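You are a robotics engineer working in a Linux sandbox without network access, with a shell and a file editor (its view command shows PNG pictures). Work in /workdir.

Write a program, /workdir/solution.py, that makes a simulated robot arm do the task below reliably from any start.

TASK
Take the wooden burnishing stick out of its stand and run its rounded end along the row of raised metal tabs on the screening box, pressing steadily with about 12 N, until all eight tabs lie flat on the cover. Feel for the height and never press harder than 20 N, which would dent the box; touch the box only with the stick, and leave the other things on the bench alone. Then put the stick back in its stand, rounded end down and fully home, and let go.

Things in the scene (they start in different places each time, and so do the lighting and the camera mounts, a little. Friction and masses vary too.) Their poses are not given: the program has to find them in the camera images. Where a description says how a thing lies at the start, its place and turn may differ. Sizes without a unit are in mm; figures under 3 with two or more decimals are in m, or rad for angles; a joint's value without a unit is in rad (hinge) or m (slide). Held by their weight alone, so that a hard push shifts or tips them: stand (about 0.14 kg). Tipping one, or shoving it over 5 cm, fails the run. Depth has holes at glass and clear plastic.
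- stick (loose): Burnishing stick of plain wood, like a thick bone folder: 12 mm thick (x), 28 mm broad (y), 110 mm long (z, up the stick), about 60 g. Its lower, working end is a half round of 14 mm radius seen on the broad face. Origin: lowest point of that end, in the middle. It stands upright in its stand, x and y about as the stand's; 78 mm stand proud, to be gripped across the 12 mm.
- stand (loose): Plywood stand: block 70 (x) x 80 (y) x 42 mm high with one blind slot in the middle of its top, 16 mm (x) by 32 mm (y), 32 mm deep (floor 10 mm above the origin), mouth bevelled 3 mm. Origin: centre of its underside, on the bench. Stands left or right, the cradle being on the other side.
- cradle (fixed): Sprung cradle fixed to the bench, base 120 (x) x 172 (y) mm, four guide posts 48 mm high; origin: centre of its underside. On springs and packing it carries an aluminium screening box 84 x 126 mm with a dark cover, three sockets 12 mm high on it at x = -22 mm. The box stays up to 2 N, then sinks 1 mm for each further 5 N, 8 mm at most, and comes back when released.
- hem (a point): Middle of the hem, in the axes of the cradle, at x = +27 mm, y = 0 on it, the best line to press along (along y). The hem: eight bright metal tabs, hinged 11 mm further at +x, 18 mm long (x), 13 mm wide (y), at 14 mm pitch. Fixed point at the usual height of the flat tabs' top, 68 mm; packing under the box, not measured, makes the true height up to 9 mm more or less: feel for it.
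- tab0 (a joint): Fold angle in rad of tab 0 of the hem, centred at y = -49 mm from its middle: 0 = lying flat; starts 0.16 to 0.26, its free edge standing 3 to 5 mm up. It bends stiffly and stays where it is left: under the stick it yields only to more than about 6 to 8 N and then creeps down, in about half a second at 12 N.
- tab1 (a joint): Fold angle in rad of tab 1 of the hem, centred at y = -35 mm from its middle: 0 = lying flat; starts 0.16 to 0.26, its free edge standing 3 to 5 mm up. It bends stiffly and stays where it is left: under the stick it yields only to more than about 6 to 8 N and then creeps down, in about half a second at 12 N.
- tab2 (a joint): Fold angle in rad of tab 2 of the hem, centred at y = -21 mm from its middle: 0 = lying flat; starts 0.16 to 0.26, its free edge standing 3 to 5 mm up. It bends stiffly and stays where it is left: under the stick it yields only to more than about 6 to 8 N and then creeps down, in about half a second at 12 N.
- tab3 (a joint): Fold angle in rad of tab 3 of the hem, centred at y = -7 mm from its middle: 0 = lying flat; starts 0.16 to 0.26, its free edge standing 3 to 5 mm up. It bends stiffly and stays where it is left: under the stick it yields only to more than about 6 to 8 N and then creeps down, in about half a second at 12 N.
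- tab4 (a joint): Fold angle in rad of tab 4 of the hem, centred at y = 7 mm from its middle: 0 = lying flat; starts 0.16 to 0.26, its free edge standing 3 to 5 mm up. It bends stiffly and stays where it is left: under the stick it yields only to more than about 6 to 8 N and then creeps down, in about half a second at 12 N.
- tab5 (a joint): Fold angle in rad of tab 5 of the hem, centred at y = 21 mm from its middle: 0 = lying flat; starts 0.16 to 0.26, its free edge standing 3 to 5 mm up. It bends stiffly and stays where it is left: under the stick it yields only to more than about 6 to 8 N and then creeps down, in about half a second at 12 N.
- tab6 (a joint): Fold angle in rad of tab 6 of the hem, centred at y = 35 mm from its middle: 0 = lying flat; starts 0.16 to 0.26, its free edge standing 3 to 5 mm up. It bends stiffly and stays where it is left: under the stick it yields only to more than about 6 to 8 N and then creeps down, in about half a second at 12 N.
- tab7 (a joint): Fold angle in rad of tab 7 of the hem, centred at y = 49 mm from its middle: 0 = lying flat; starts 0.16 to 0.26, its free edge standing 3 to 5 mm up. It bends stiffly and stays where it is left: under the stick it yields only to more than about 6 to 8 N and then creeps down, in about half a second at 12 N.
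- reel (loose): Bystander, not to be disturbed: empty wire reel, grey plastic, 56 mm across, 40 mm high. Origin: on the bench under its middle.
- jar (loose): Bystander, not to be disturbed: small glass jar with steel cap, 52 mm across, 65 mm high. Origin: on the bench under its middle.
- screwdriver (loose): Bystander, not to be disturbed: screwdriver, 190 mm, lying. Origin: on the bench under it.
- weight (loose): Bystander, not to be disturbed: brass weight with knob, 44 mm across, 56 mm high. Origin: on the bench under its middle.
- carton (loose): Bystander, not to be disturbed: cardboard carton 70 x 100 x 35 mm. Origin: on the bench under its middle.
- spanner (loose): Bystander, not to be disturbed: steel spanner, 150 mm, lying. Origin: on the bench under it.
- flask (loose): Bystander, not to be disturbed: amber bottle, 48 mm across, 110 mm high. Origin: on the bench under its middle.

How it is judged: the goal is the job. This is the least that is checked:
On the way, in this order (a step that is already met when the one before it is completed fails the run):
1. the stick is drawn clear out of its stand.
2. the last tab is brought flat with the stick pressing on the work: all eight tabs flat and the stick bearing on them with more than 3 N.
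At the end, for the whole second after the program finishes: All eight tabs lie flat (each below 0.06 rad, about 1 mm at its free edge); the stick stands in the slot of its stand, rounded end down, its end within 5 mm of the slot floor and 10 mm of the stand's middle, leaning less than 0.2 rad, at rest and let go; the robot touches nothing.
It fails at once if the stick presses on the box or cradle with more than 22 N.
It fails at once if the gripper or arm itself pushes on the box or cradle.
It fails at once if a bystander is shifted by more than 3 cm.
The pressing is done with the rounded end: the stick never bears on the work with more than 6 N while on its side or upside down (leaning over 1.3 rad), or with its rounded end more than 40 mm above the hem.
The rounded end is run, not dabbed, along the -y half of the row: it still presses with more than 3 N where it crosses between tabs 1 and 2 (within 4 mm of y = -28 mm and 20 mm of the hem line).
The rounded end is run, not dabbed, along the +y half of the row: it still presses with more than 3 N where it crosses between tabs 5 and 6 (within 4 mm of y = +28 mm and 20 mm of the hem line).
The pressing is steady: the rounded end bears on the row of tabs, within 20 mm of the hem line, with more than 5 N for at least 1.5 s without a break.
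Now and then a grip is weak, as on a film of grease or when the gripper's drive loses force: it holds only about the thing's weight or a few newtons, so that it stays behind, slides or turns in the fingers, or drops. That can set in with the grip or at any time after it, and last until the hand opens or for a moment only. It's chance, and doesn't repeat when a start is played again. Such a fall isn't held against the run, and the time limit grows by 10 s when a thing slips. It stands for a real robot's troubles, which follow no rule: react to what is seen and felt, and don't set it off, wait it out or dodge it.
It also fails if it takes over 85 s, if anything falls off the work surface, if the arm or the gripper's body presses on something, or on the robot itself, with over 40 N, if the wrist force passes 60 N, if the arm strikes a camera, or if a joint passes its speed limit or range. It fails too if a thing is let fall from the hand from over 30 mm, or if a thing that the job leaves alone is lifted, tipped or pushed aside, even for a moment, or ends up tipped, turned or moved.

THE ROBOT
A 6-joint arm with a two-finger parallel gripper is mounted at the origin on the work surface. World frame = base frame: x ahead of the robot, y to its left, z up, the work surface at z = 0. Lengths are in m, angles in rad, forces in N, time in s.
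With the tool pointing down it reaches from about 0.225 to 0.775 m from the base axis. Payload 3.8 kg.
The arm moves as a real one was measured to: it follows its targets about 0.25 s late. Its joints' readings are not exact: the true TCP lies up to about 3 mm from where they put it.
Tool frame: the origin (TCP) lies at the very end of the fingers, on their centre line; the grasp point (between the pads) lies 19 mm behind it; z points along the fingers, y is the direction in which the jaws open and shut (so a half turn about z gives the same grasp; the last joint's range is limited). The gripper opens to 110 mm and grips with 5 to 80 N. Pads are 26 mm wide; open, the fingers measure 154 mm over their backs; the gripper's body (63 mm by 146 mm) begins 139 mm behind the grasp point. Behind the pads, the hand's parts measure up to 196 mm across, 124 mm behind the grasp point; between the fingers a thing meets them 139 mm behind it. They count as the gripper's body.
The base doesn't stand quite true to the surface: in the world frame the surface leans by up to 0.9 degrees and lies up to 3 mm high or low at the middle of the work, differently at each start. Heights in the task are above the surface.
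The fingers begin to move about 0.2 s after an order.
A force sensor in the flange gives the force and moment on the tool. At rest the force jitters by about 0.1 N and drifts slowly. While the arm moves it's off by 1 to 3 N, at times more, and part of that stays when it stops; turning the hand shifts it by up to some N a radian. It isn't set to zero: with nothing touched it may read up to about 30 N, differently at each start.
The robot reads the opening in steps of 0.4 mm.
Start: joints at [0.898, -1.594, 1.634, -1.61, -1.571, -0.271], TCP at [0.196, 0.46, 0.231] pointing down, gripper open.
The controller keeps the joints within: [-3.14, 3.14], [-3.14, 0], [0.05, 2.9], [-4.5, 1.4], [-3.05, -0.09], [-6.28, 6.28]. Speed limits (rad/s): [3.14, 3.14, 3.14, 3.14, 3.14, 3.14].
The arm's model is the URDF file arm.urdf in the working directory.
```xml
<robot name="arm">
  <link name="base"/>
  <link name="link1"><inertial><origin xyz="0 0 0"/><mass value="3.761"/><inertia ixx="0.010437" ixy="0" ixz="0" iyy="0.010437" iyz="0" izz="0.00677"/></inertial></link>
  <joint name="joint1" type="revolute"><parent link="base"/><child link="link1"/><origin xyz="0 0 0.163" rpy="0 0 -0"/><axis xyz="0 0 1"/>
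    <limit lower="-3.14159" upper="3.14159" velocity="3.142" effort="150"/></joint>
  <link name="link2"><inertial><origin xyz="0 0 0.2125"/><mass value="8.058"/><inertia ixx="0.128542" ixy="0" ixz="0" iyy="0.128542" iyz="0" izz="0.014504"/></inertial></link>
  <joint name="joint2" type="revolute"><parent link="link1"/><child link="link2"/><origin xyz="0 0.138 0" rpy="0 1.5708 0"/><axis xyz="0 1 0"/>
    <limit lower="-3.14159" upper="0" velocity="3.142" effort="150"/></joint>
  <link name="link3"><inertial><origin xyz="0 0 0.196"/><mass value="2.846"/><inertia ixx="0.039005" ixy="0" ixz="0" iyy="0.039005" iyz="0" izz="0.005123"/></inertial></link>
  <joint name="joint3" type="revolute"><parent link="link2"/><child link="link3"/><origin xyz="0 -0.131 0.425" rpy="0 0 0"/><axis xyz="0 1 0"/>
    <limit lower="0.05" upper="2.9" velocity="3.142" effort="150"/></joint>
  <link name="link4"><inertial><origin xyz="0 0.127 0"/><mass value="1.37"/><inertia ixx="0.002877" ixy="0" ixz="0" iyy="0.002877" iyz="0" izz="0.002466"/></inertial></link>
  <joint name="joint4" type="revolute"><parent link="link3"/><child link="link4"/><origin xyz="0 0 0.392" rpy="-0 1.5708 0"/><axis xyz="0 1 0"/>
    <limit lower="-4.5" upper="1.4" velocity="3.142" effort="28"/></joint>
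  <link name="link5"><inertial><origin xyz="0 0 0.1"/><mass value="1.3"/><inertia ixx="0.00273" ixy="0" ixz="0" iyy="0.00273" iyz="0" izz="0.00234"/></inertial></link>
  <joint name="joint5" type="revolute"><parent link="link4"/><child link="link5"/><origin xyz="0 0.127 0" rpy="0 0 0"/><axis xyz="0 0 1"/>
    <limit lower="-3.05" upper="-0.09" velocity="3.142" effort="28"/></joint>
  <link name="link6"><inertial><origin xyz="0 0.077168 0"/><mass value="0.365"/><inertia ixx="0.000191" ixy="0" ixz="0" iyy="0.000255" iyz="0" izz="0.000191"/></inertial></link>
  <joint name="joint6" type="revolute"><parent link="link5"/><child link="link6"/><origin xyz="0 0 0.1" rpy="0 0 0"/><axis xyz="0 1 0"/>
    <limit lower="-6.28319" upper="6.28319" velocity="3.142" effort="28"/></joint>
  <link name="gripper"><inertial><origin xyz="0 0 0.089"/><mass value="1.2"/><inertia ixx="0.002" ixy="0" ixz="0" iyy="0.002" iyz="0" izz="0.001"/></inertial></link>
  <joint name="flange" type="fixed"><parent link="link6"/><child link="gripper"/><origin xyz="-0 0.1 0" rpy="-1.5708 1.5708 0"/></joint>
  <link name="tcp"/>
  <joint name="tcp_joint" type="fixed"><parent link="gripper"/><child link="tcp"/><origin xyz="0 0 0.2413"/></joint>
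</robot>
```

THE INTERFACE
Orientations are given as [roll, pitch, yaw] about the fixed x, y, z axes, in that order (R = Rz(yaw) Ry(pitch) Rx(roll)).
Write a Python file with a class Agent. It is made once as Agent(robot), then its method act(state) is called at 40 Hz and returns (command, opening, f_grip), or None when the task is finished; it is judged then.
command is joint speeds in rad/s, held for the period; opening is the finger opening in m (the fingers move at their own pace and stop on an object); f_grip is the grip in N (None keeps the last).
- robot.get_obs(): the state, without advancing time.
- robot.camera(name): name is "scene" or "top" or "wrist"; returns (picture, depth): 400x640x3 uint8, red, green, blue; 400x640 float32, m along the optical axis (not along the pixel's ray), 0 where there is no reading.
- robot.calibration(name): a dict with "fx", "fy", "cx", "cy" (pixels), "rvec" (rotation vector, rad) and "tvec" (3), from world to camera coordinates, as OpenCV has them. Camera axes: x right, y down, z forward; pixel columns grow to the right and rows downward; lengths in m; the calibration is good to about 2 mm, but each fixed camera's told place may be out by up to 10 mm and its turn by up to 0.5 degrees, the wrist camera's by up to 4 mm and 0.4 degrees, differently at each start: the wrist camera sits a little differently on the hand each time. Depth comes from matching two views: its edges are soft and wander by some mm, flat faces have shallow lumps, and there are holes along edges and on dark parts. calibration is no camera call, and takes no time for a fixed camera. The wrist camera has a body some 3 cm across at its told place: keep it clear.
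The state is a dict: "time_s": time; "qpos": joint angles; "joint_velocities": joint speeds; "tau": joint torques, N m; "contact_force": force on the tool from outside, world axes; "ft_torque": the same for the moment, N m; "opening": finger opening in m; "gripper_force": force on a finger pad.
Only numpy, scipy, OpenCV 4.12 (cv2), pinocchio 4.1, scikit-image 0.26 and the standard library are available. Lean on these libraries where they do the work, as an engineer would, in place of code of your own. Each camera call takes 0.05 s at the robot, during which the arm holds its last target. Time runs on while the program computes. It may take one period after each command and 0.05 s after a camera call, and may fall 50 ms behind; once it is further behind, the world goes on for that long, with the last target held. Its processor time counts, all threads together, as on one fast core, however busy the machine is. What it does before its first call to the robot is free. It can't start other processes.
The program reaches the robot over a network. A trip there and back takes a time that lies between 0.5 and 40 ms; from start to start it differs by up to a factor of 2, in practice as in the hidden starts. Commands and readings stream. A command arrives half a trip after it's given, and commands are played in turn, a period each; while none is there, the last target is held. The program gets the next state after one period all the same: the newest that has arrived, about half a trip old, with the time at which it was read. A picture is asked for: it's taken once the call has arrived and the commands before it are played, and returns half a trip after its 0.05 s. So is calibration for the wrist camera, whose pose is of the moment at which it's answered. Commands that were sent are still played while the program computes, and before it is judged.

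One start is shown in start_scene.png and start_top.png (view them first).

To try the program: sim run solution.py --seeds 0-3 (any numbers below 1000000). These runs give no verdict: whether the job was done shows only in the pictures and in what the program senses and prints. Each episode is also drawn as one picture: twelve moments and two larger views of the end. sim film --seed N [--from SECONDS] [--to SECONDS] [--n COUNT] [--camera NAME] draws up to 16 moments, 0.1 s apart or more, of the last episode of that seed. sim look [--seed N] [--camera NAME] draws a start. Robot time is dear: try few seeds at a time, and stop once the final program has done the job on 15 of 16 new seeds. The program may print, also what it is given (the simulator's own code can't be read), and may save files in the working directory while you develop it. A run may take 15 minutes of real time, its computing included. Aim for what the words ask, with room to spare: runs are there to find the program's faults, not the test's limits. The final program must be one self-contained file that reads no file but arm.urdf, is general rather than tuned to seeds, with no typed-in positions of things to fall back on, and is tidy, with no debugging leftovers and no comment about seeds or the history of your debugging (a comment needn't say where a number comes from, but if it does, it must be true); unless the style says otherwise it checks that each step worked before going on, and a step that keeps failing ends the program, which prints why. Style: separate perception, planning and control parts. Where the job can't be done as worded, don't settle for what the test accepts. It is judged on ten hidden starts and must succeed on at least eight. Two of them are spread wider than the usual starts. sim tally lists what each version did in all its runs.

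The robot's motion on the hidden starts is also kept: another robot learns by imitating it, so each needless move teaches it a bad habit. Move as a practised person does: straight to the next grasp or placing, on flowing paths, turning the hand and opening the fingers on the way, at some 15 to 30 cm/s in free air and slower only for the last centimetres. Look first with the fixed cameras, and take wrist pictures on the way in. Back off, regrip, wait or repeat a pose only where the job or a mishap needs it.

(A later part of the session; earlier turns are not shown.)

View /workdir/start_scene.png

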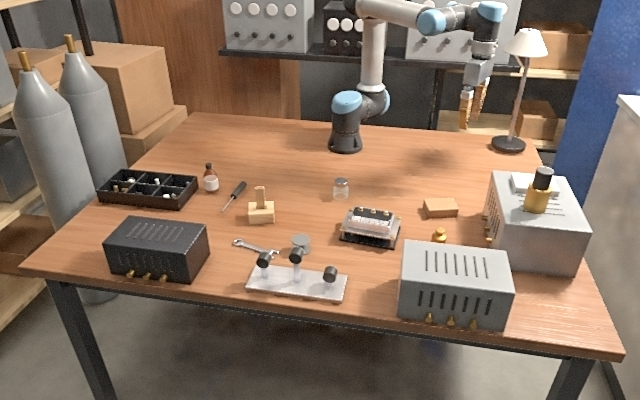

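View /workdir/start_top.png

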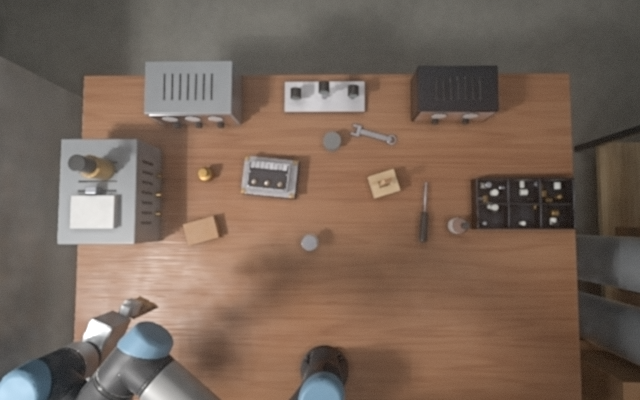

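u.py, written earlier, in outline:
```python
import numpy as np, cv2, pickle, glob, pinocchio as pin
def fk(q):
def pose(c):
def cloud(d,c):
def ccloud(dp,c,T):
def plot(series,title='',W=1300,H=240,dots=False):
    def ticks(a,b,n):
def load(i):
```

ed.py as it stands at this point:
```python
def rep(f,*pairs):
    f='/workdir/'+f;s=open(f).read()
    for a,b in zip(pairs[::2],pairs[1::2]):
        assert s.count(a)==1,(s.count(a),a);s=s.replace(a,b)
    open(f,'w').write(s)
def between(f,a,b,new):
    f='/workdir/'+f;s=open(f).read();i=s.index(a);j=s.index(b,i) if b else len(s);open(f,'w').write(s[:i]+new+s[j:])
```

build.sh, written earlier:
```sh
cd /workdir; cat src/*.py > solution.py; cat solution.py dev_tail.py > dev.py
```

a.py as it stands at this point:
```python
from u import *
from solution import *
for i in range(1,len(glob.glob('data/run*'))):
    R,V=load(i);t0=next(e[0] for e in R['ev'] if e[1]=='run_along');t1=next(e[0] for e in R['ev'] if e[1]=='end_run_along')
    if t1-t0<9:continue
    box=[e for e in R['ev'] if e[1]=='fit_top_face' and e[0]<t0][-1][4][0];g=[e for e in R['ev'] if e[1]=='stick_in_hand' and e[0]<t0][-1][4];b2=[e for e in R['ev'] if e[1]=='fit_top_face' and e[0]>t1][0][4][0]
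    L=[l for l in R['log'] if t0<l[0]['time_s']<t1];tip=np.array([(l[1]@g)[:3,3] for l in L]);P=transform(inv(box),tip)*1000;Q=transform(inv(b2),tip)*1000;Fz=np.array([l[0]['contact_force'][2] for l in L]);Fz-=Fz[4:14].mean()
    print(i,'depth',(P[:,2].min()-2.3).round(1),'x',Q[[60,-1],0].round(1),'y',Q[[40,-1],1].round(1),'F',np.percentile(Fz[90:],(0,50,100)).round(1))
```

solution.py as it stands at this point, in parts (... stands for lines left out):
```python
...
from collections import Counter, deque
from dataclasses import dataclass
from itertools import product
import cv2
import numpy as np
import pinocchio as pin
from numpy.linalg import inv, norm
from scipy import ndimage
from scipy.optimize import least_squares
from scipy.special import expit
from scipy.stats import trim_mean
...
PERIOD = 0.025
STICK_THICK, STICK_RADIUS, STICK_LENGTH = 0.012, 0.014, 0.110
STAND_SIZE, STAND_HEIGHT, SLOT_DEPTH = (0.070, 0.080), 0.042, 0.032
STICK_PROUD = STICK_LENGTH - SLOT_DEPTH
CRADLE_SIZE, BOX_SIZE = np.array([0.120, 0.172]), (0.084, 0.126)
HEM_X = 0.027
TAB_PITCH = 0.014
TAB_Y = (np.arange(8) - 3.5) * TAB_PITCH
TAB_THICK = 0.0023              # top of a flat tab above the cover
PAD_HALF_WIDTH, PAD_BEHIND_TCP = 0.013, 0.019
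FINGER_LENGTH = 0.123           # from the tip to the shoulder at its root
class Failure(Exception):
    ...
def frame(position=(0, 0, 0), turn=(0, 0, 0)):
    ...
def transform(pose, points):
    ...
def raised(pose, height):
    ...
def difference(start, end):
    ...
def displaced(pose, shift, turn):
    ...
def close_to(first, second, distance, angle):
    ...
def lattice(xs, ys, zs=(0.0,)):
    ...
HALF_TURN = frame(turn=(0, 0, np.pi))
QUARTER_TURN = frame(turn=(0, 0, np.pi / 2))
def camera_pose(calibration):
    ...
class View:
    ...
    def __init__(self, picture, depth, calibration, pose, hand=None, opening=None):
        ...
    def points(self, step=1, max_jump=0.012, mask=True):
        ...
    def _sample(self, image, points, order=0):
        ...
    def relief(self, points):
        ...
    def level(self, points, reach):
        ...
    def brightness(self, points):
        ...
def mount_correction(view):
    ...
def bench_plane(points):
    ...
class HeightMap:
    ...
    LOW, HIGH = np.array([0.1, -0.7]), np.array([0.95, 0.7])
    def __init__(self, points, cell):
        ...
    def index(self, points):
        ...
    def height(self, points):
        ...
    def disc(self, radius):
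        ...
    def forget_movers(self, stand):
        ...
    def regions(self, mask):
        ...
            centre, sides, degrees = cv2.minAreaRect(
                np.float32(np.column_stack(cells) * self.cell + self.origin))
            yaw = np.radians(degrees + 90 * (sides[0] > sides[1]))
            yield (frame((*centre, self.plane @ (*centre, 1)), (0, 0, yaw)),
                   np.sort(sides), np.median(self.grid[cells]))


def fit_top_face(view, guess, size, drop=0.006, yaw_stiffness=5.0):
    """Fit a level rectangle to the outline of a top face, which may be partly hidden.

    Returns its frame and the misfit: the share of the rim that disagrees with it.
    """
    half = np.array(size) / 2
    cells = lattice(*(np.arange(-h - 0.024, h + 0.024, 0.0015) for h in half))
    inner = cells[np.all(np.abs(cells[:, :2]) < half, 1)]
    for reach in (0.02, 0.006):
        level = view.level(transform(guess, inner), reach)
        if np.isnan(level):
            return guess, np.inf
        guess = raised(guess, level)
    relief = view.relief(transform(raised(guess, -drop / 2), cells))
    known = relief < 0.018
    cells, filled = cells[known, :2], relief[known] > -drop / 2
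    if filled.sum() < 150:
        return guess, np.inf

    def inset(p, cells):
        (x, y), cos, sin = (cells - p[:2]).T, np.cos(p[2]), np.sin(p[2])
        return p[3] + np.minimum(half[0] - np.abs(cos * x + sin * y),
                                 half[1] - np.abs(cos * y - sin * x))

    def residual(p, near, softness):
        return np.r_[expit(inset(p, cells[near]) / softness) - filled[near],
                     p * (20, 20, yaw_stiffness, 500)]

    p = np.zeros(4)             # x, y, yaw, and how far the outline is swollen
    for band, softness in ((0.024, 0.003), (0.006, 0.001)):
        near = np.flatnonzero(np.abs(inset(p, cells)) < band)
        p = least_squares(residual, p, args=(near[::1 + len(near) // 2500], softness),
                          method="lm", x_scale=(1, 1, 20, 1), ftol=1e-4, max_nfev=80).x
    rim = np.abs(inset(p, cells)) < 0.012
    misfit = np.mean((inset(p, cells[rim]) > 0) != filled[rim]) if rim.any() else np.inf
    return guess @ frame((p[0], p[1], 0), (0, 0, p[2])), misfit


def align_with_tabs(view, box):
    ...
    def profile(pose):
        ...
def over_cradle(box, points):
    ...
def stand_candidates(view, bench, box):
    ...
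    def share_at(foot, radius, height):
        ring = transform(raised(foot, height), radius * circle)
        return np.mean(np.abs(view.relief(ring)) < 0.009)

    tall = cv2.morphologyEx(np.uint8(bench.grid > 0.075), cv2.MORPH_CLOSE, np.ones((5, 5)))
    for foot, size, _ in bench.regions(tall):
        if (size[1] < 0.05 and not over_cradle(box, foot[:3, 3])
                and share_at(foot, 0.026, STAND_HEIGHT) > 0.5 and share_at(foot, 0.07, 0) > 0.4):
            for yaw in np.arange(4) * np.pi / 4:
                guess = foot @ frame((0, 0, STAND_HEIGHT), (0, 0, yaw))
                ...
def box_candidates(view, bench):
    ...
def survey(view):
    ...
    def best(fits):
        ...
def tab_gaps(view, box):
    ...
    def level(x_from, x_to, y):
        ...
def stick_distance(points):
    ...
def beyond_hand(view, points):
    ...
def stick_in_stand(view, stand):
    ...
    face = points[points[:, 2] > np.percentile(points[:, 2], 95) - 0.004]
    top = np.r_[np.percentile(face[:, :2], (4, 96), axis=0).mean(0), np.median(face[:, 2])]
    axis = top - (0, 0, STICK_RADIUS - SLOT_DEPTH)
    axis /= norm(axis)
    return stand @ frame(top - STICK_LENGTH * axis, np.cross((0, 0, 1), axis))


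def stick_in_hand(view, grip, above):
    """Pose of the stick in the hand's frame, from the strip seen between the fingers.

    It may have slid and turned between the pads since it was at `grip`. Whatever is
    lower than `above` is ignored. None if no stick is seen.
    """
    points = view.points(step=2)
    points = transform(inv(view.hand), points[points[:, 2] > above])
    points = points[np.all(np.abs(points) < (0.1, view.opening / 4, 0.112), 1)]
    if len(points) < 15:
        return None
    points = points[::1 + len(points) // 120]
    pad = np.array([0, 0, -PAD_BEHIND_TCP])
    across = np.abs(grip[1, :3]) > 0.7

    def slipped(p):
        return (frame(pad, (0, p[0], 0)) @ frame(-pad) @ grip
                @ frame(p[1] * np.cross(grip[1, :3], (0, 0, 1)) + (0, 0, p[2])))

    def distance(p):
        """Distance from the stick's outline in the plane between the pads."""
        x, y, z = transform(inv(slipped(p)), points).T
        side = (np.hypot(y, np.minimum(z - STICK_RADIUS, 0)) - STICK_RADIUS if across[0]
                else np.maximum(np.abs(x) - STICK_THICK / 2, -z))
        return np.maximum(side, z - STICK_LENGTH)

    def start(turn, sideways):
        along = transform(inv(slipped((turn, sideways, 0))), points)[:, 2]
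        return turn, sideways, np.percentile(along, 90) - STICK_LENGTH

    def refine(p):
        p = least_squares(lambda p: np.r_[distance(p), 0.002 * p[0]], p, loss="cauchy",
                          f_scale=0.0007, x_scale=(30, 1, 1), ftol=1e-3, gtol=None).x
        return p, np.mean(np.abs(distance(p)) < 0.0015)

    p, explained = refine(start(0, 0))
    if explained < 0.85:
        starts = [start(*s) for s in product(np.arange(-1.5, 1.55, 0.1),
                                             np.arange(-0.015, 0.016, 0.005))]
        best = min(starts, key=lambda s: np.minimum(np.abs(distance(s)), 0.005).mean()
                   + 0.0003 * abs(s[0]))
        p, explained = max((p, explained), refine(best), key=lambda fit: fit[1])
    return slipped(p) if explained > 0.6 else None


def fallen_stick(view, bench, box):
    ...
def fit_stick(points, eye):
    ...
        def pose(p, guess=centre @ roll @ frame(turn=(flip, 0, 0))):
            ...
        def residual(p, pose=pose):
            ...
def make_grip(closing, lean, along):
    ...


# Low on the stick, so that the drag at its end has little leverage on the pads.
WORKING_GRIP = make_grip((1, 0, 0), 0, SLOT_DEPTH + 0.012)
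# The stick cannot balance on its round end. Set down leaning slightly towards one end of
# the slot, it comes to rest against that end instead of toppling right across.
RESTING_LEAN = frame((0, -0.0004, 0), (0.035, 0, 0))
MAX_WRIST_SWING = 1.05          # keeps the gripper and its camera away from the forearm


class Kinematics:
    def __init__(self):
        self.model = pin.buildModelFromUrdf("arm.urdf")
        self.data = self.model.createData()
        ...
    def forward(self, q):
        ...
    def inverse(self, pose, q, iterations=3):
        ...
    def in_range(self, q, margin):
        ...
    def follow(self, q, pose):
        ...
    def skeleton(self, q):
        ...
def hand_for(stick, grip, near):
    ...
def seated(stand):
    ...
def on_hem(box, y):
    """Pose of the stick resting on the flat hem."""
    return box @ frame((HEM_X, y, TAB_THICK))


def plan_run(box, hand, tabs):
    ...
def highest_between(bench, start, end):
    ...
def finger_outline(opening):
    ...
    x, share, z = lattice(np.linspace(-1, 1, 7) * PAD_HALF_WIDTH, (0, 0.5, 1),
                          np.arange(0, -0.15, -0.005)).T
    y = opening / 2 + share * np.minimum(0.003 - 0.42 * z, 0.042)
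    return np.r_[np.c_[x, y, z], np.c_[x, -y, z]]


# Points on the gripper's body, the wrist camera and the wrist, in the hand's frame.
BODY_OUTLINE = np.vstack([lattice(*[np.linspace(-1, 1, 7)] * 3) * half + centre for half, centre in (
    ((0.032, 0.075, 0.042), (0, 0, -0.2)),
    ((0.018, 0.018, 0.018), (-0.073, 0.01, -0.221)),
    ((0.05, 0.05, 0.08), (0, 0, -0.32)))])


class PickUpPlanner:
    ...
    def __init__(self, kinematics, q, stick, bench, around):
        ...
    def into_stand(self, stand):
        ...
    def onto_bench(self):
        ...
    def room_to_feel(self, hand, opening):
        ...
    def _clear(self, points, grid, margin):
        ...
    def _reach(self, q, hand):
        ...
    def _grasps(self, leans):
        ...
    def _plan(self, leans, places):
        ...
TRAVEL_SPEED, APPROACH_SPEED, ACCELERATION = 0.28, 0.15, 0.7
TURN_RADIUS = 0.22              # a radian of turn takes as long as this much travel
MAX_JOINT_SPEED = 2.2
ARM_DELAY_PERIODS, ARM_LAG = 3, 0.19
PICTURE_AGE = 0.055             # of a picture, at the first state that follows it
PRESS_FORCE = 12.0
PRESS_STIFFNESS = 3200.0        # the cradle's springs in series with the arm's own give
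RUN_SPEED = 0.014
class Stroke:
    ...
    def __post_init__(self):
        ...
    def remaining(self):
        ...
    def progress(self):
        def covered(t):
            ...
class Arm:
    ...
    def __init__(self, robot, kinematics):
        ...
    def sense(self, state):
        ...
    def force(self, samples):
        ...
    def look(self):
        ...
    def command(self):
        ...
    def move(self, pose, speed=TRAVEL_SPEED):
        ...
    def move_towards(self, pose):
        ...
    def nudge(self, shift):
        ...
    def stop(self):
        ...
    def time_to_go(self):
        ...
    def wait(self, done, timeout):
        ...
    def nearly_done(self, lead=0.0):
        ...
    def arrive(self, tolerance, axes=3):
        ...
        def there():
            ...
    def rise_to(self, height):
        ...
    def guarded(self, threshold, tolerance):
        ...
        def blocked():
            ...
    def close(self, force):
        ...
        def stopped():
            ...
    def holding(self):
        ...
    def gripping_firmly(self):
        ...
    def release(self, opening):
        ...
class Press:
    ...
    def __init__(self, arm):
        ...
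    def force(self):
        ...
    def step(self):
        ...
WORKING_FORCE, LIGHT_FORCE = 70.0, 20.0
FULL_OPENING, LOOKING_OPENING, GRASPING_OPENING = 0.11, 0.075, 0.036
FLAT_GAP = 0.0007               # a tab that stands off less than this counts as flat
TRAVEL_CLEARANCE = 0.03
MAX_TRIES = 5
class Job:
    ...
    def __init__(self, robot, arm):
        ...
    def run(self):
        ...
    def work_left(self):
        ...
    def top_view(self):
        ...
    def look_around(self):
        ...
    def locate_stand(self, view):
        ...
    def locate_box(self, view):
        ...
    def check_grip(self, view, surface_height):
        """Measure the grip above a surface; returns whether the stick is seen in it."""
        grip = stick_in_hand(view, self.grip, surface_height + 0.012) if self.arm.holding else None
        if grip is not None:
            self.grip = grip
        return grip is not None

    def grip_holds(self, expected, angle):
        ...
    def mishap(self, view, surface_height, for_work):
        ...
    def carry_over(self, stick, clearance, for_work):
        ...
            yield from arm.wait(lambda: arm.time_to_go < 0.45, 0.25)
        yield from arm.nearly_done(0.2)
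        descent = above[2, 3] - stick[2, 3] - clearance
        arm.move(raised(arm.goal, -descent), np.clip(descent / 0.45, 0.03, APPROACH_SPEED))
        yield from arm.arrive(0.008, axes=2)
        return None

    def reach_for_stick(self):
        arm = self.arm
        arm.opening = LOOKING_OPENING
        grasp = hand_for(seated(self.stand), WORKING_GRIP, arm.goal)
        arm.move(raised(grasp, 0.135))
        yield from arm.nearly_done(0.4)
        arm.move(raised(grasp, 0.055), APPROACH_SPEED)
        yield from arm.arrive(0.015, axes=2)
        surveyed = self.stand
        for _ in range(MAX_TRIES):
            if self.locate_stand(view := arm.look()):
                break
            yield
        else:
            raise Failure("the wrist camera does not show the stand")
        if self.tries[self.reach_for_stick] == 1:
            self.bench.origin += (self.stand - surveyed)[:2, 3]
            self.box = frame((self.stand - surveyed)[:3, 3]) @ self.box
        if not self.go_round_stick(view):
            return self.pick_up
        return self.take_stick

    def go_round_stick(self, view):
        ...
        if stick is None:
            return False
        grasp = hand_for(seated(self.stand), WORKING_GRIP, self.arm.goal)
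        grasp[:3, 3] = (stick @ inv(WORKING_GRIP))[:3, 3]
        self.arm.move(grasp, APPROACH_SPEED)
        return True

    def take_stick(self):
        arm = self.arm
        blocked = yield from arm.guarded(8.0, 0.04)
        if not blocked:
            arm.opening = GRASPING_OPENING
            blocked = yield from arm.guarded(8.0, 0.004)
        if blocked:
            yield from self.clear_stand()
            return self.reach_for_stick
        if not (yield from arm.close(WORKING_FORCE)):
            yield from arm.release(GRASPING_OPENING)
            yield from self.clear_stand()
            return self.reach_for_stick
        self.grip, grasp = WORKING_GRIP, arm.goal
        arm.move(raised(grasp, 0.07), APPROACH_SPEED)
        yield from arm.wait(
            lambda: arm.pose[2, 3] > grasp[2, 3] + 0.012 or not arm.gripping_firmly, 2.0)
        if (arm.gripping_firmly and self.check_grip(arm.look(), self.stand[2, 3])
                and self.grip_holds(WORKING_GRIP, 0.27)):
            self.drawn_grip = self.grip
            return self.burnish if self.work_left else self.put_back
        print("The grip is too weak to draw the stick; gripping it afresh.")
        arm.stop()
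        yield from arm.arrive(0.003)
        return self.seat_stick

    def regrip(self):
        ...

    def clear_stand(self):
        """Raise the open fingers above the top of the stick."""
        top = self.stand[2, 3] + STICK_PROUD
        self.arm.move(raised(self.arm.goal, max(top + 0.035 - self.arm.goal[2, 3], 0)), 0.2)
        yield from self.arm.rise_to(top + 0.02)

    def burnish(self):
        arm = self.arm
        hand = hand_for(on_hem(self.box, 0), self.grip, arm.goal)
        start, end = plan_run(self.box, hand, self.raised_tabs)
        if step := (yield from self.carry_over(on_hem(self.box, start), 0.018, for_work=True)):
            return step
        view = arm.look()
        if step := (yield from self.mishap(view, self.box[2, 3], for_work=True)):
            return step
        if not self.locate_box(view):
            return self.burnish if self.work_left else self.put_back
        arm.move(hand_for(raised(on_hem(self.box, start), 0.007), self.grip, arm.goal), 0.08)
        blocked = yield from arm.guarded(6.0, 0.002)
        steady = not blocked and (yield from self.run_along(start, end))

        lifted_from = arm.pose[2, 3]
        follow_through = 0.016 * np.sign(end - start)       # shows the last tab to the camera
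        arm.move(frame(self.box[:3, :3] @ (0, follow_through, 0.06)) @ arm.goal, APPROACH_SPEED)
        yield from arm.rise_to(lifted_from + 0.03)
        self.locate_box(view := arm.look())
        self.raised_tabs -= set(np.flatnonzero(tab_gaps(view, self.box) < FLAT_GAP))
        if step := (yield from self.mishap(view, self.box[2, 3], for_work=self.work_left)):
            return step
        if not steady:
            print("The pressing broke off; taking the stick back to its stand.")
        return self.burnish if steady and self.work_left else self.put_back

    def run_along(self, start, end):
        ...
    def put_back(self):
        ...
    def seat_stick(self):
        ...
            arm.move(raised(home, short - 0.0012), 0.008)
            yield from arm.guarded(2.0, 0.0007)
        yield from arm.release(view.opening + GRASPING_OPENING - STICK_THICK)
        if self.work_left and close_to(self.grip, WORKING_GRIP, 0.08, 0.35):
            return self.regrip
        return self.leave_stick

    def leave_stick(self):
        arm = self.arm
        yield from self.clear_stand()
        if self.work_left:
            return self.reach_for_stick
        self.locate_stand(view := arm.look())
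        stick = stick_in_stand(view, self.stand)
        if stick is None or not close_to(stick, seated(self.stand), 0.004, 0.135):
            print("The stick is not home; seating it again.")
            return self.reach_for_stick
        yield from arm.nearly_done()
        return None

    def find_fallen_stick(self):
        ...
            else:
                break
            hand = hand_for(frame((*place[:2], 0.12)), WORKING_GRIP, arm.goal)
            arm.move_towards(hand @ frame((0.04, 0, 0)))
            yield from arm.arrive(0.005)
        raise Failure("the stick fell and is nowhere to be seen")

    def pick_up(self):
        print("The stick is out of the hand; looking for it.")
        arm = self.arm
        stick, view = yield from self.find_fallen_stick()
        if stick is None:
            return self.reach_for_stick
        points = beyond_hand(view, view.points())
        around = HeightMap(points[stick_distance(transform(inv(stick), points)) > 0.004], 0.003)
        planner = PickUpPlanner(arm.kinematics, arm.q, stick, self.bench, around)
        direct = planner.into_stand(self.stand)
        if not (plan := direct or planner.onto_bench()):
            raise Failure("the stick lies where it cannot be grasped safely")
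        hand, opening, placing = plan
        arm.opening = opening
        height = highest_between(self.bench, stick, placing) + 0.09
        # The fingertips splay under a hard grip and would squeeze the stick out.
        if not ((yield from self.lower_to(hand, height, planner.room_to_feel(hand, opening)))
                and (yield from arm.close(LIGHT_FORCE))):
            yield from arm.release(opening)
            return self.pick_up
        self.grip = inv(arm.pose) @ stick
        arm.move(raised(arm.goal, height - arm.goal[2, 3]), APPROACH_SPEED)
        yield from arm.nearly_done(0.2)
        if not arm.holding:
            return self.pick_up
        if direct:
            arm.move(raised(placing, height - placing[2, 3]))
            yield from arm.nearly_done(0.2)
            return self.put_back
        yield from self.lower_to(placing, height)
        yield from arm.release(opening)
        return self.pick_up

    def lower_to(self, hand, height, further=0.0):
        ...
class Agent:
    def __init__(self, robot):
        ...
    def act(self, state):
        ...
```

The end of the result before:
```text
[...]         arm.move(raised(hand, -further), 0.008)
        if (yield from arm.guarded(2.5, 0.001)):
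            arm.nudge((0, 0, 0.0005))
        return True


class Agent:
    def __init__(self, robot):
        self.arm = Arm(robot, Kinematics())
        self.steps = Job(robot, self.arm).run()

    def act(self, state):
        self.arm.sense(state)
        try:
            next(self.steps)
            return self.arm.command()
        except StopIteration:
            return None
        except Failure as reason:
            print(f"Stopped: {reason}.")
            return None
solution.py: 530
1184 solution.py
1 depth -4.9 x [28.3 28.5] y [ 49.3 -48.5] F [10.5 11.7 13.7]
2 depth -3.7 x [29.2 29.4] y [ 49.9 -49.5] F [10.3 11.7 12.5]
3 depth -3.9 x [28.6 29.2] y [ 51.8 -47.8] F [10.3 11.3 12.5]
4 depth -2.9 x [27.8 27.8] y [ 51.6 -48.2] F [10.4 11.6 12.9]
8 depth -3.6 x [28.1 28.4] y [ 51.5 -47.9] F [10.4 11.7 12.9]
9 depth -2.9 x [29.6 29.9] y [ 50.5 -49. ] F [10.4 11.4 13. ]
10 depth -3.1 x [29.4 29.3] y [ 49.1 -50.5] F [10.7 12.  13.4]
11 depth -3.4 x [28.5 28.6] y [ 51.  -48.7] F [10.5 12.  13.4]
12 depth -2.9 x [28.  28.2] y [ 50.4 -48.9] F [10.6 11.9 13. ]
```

```bash
cd /workdir; wc -l src/*; grep -n '^def \|^class ' solution.py | awk -F'[ (:]' '{print $3}' | sort | uniq -d; cat > a.py <<'E'
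from u import *
from solution import *
def edge(v,box,ys):
    xs=np.arange(.012,.028,.0002);s=v.brightness(transform(raised(box,.002),lattice(xs,ys))).reshape(len(xs),-1);s=np.median(s,1);return round(12+np.sum(s<(s.min()+s.max())/2)*.2,1)
for i in (1,2,3,4,8,9,10,11,12):
    R,V=load(i);t0=next(e[0] for e in R['ev'] if e[1]=='run_along');t1=next(e[0] for e in R['ev'] if e[1]=='end_run_along')
    e1=[e for e in R['ev'] if e[1]=='fit_top_face' and e[0]<t0][-1];g=[e for e in R['ev'] if e[1]=='stick_in_hand' and e[0]<t0][-1][4];e2=[e for e in R['ev'] if e[1]=='fit_top_face' and e[0]>t1][0]
    L=[l for l in R['log'] if t0<l[0]['time_s']<t1];tip=np.array([(l[1]@g)[:3,3] for l in L]);P=transform(inv(e1[4][0]),tip)*1000
    print(i,'tip x in used box',P[[60,-1],0].round(1),'used in final',sh(inv(e2[4][0])@e1[4][0])[:3],'edge: first view',edge(V[e1[2]],e1[4][0],np.linspace(.049,.054,8)),'final view/used box',edge(V[e2[2]],e1[4][0],np.linspace(-.03,.054,40)),'final/final',edge(V[e2[2]],e2[4][0],np.linspace(-.03,.054,40)))
E
python a.py
```

```text
   76 src/1_head.py
  348 src/2_perc.py
  200 src/3_plan.py
  200 src/4_ctrl.py
  360 src/5_job.py
 1184 total
1 tip x in used box [27.5 27.8] used in final [0.7 0.6 0.1] edge: first view 17.0 final view/used box 19.0 final/final 19.6
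2 tip x in used box [27.5 27.9] used in final [ 1.6 -0.   1.2] edge: first view 20.6 final view/used box 18.2 final/final 19.8
3 tip x in used box [27.5 27.9] used in final [1.2 1.8 0.8] edge: first view 21.0 final view/used box 19.0 final/final 20.2
4 tip x in used box [27.5 27.8] used in final [ 0.2  1.7 -0.4] edge: first view 19.8 final view/used box 19.6 final/final 19.8
8 tip x in used box [27.4 27.9] used in final [0.6 1.4 0.2] edge: first view 20.6 final view/used box 19.2 final/final 20.0
9 tip x in used box [27.3 27.8] used in final [2.2 0.8 0.3] edge: first view 18.6 final view/used box 17.6 final/final 19.8
10 tip x in used box [27.4 27.8] used in final [ 1.8 -0.5  1.9] edge: first view 18.2 final view/used box 18.0 final/final 19.8
11 tip x in used box [27.4 27.9] used in final [ 0.9  1.2 -1.2] edge: first view 20.0 final view/used box 18.8 final/final 19.8
12 tip x in used box [27.6 27.8] used in final [ 0.4  0.1 -0.1] edge: first view 19.6 final view/used box 19.4 final/final 19.8
```

```bash
cd /workdir; python - <<'E'
from ed import *
rep('src/3_plan.py','''    """Pose of the stick resting on the flat hem."""
    return box @ frame((HEM_X, y, TAB_THICK))''','''    """Pose to aim the stick at for it to rest on the flat hem."""
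    return box @ frame((HEM_X - HINGEWARD_DRIFT, y, TAB_THICK))''',
'MAX_WRIST_SWING = ','HINGEWARD_DRIFT = 0.002         # from the partial view of the box and the arm\'s give\nMAX_WRIST_SWING = ',
'''BODY_OUTLINE = np.vstack([lattice(*[np.linspace(-1, 1, 7)] * 3) * half + centre for half, centre in (''','''BODY_OUTLINE = np.vstack([lattice(*[np.linspace(-1, 1, 7)] * 3) * half + mid for half, mid in (''')
rep('src/5_job.py','''        self.raised_tabs -= set(np.flatnonzero(tab_gaps(view, self.box) < FLAT_GAP))
''','''        gaps = tab_gaps(view, self.box)
        self.raised_tabs = {tab for tab in self.raised_tabs if not gaps[tab] < FLAT_GAP}
''','''    def reach_for_stick(self):
''','''    def reach_for_stick(self):
        """Come down over the stand and correct the survey with a wrist picture on the way."""
''','''    def take_stick(self):
''','''    def take_stick(self):
        """Grip the stick and check the grip while its end is still in the slot."""
''','''    def burnish(self):
''','''    def burnish(self):
        """Run over the tabs that are still raised, and look at them while lifting off."""
''','''    def leave_stick(self):
''','''    def leave_stick(self):
        """Withdraw and, if the work is done, check that the stick stands home."""
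''','''    def pick_up(self):
''','''    def pick_up(self):
        """Take a fallen stick to its stand, or else to where it is easier to grasp."""
''')
E
sh build.sh; sed -n '1,76p' solution.py | head -45; sim run solution.py --seeds 100-103
```

```text
"""Burnish the hem of a screening box with a wooden stick, then put the stick back.

Perception turns pictures into poses, planning turns poses into hand poses, control
turns those into joint speeds, and Job puts the steps in order and checks each one.
Poses are 4x4 matrices in the world frame unless named otherwise; units are SI.
"""
from collections import Counter, deque
from dataclasses import dataclass
from itertools import product

import cv2
import numpy as np
import pinocchio as pin
from numpy.linalg import inv, norm
from scipy import ndimage
from scipy.optimize import least_squares
from scipy.special import expit
from scipy.stats import trim_mean

cv2.setNumThreads(1)

PERIOD = 0.025

STICK_THICK, STICK_RADIUS, STICK_LENGTH = 0.012, 0.014, 0.110
STAND_SIZE, STAND_HEIGHT, SLOT_DEPTH = (0.070, 0.080), 0.042, 0.032
STICK_PROUD = STICK_LENGTH - SLOT_DEPTH
CRADLE_SIZE, BOX_SIZE = np.array([0.120, 0.172]), (0.084, 0.126)
HEM_X = 0.027
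TAB_PITCH = 0.014
TAB_Y = (np.arange(8) - 3.5) * TAB_PITCH
TAB_THICK = 0.0023              # top of a flat tab above the cover
PAD_HALF_WIDTH, PAD_BEHIND_TCP = 0.013, 0.019
FINGER_LENGTH = 0.123           # from the tip to the shoulder at its root


class Failure(Exception):
    """The job cannot go on."""


def frame(position=(0, 0, 0), turn=(0, 0, 0)):
    """Pose from a position and a rotation vector."""
    return pin.SE3(pin.exp3(np.array(turn, float)), np.array(position, float)).homogeneous


def transform(pose, points):
seed 100: ran (24.57 s, 0.09 s of it while the program computed)
  peaks (forces smoothed over 0.04 s; joint_speed as a share of its limit): {'wrist_N': 15.03, 'joint_speed': 0.38}
  printed:
    Done: all tabs are flat and the stick is home.
seed 101: ran (22.99 s, 0.07 s of it while the program computed)
  peaks (forces smoothed over 0.04 s; joint_speed as a share of its limit): {'wrist_N': 14.22, 'joint_speed': 0.22}
  printed:
    Done: all tabs are flat and the stick is home.
seed 102: ran (24.19 s, 0.09 s of it while the program computed)
  peaks (forces smoothed over 0.04 s; joint_speed as a share of its limit): {'wrist_N': 15.15, 'joint_speed': 0.28}
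  printed:
    Done: all tabs are flat and the stick is home.
seed 103: ran (23.27 s, 0.07 s of it while the program computed)
  peaks (forces smoothed over 0.04 s; joint_speed as a share of its limit): {'wrist_N': 16.19, 'joint_speed': 0.32}
  printed:
    Done: all tabs are flat and the stick is home.
seed 100 drawn, picture: /workdir/pics/film_22_100.png
seed 101 drawn, picture: /workdir/pics/film_22_101.png
seed 102 drawn, picture: /workdir/pics/film_22_102.png
seed 103 drawn, picture: /workdir/pics/film_22_103.png
4 run
```

View /workdir/pics/film_22_100.png

```bash
cd /workdir; md5sum solution.py; sim run solution.py --seeds 104-109
```

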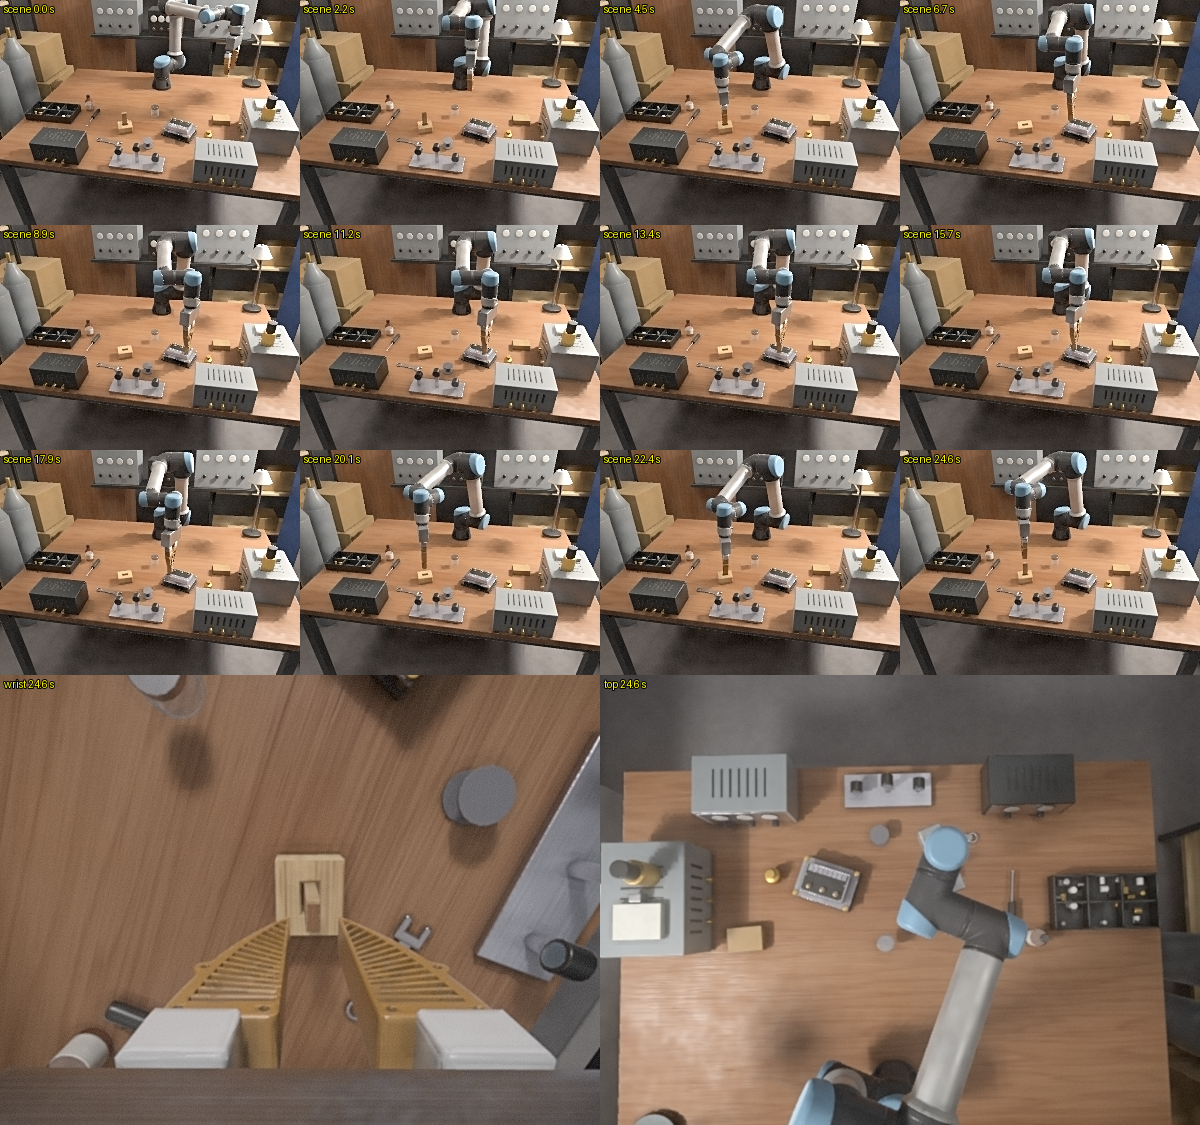

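```text
98e1be17cb4d49d81d5f38da0965627f  solution.py
seed 104: ran (24.12 s, 0.08 s of it while the program computed)
  peaks (forces smoothed over 0.04 s; joint_speed as a share of its limit): {'wrist_N': 14.93, 'joint_speed': 0.3}
  printed:
    Done: all tabs are flat and the stick is home.
seed 105: ran (24.18 s, 0.08 s of it while the program computed)
  peaks (forces smoothed over 0.04 s; joint_speed as a share of its limit): {'wrist_N': 15.36, 'joint_speed': 0.26}
  printed:
    Done: all tabs are flat and the stick is home.
seed 106: ran (24.33 s, 0.09 s of it while the program computed)
  peaks (forces smoothed over 0.04 s; joint_speed as a share of its limit): {'wrist_N': 15.7, 'joint_speed': 0.47}
  printed:
    The grip is too weak to draw the stick; gripping it afresh.
    Done: all tabs are flat and the stick is home.
seed 107: ran (25.52 s, 0.1 s of it while the program computed)
  peaks (forces smoothed over 0.04 s; joint_speed as a share of its limit): {'wrist_N': 15.47, 'joint_speed': 0.35}
  printed:
    Done: all tabs are flat and the stick is home.
seed 108: ran (24.2 s, 0.05 s of it while the program computed)
  peaks (forces smoothed over 0.04 s; joint_speed as a share of its limit): {'wrist_N': 15.78, 'joint_speed': 0.36}
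  printed:
    Done: all tabs are flat and the stick is home.
seed 109: ran (23.15 s, 0.05 s of it while the program computed)
  peaks (forces smoothed over 0.04 s; joint_speed as a share of its limit): {'wrist_N': 15.73, 'joint_speed': 0.24}
  printed:
    Done: all tabs are flat and the stick is home.
seed 104 drawn, picture: /workdir/pics/film_28_104.png
seed 105 drawn, picture: /workdir/pics/film_28_105.png
seed 106 drawn, picture: /workdir/pics/film_28_106.png
seed 107 drawn, picture: /workdir/pics/film_28_107.png
seed 108 drawn, picture: /workdir/pics/film_28_108.png
seed 109 drawn, picture: /workdir/pics/film_28_109.png
6 run
```

```bash
cd /workdir; sim run solution.py --seeds 110-115; sim tally; md5sum solution.py; sim film --seed 113 --from 6 --to 24 --n 12 --camera wrist
```

```text
seed 110: ran (24.92 s, 0.07 s of it while the program computed)
  peaks (forces smoothed over 0.04 s; joint_speed as a share of its limit): {'wrist_N': 15.38, 'joint_speed': 0.27}
  printed:
    The grip is too weak to draw the stick; gripping it afresh.
    Done: all tabs are flat and the stick is home.
seed 111: ran (24.36 s, 0.08 s of it while the program computed)
  peaks (forces smoothed over 0.04 s; joint_speed as a share of its limit): {'wrist_N': 15.73, 'joint_speed': 0.33}
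  printed:
    Done: all tabs are flat and the stick is home.
seed 112: ran (24.25 s, 0.08 s of it while the program computed)
  peaks (forces smoothed over 0.04 s; joint_speed as a share of its limit): {'wrist_N': 15.35, 'joint_speed': 0.26}
  printed:
    Done: all tabs are flat and the stick is home.
seed 113: ran (25.28 s, 0.08 s of it while the program computed)
  peaks (forces smoothed over 0.04 s; joint_speed as a share of its limit): {'wrist_N': 14.19, 'joint_speed': 0.25}
  printed:
    Done: all tabs are flat and the stick is home.
seed 114: ran (23.93 s, 0.05 s of it while the program computed)
  peaks (forces smoothed over 0.04 s; joint_speed as a share of its limit): {'wrist_N': 16.55, 'joint_speed': 0.25}
  printed:
    Done: all tabs are flat and the stick is home.
seed 115: ran (23.77 s, 0.06 s of it while the program computed)
  peaks (forces smoothed over 0.04 s; joint_speed as a share of its limit): {'wrist_N': 16.41, 'joint_speed': 0.43}
  printed:
    Done: all tabs are flat and the stick is home.
seed 110 drawn, picture: /workdir/pics/film_34_110.png
seed 111 drawn, picture: /workdir/pics/film_34_111.png
seed 112 drawn, picture: /workdir/pics/film_34_112.png
seed 113 drawn, picture: /workdir/pics/film_34_113.png
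seed 114 drawn, picture: /workdir/pics/film_34_114.png
seed 115 drawn, picture: /workdir/pics/film_34_115.png
6 run
versions 1-1: 2 runs
version 2, probe.py: 2 runs, on seeds 2-3; peak wrist force 2 N, highest fall 0 mm, largest shift of a thing to be left alone 0 mm
version 3, dev.py: 1 runs, on seeds 4; peak wrist force 9 N, highest fall 0 mm, largest shift of a thing to be left alone 0 mm
version 4, dev.py: 1 runs, on seeds 5; peak wrist force 15 N, highest fall 0 mm, largest shift of a thing to be left alone 0 mm
version 5, dev.py: 2 runs, on seeds 6-7; peak wrist force 15 N, highest fall 18 mm, largest shift of a thing to be left alone 0 mm
version 6, fault.py: 1 runs, on seeds 8; peak wrist force 14 N, highest fall 60 mm, largest shift of a thing to be left alone 0 mm
version 7, fault.py: 1 runs, on seeds 9; peak wrist force 15 N, highest fall 60 mm, largest shift of a thing to be left alone 27 mm
version 8, fault.py: 1 runs, on seeds 9; peak wrist force 14 N, highest fall 60 mm, largest shift of a thing to be left alone 4 mm
version 9, fault.py: 1 runs, on seeds 9; peak wrist force 14 N, highest fall 63 mm, largest shift of a thing to be left alone 20 mm
version 10, fault.py: 1 runs, on seeds 10; peak wrist force 14 N, highest fall 40 mm, largest shift of a thing to be left alone 0 mm
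version 11, dev.py: 4 runs, on seeds 11-14; peak wrist force 16 N, highest fall 0 mm, largest shift of a thing to be left alone 0 mm
version 12, fault.py: 1 runs, on seeds 15; peak wrist force 14 N, highest fall 0 mm, largest shift of a thing to be left alone 0 mm
version 13, solution.py as it stands: 16 runs, on seeds 100-115; peak wrist force 17 N, highest fall 0 mm, largest shift of a thing to be left alone 0 mm
98e1be17cb4d49d81d5f38da0965627f  solution.py
picture: /workdir/pics/part_2_113.png
```

View /workdir/pics/part_2_113.png

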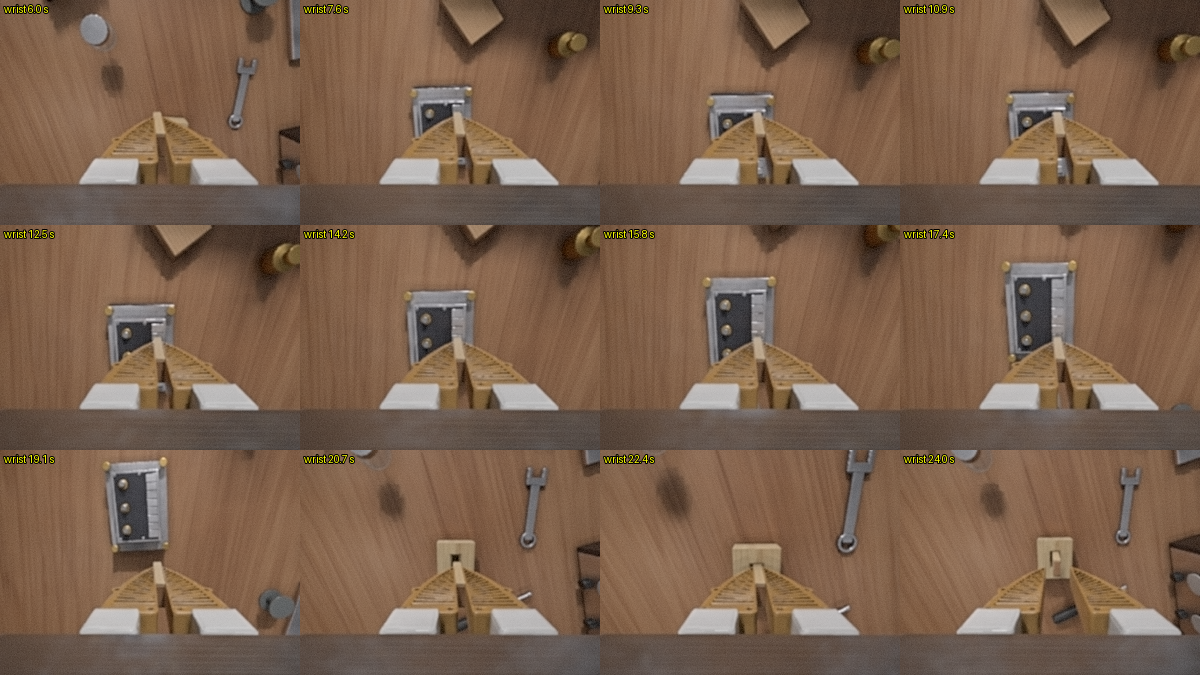

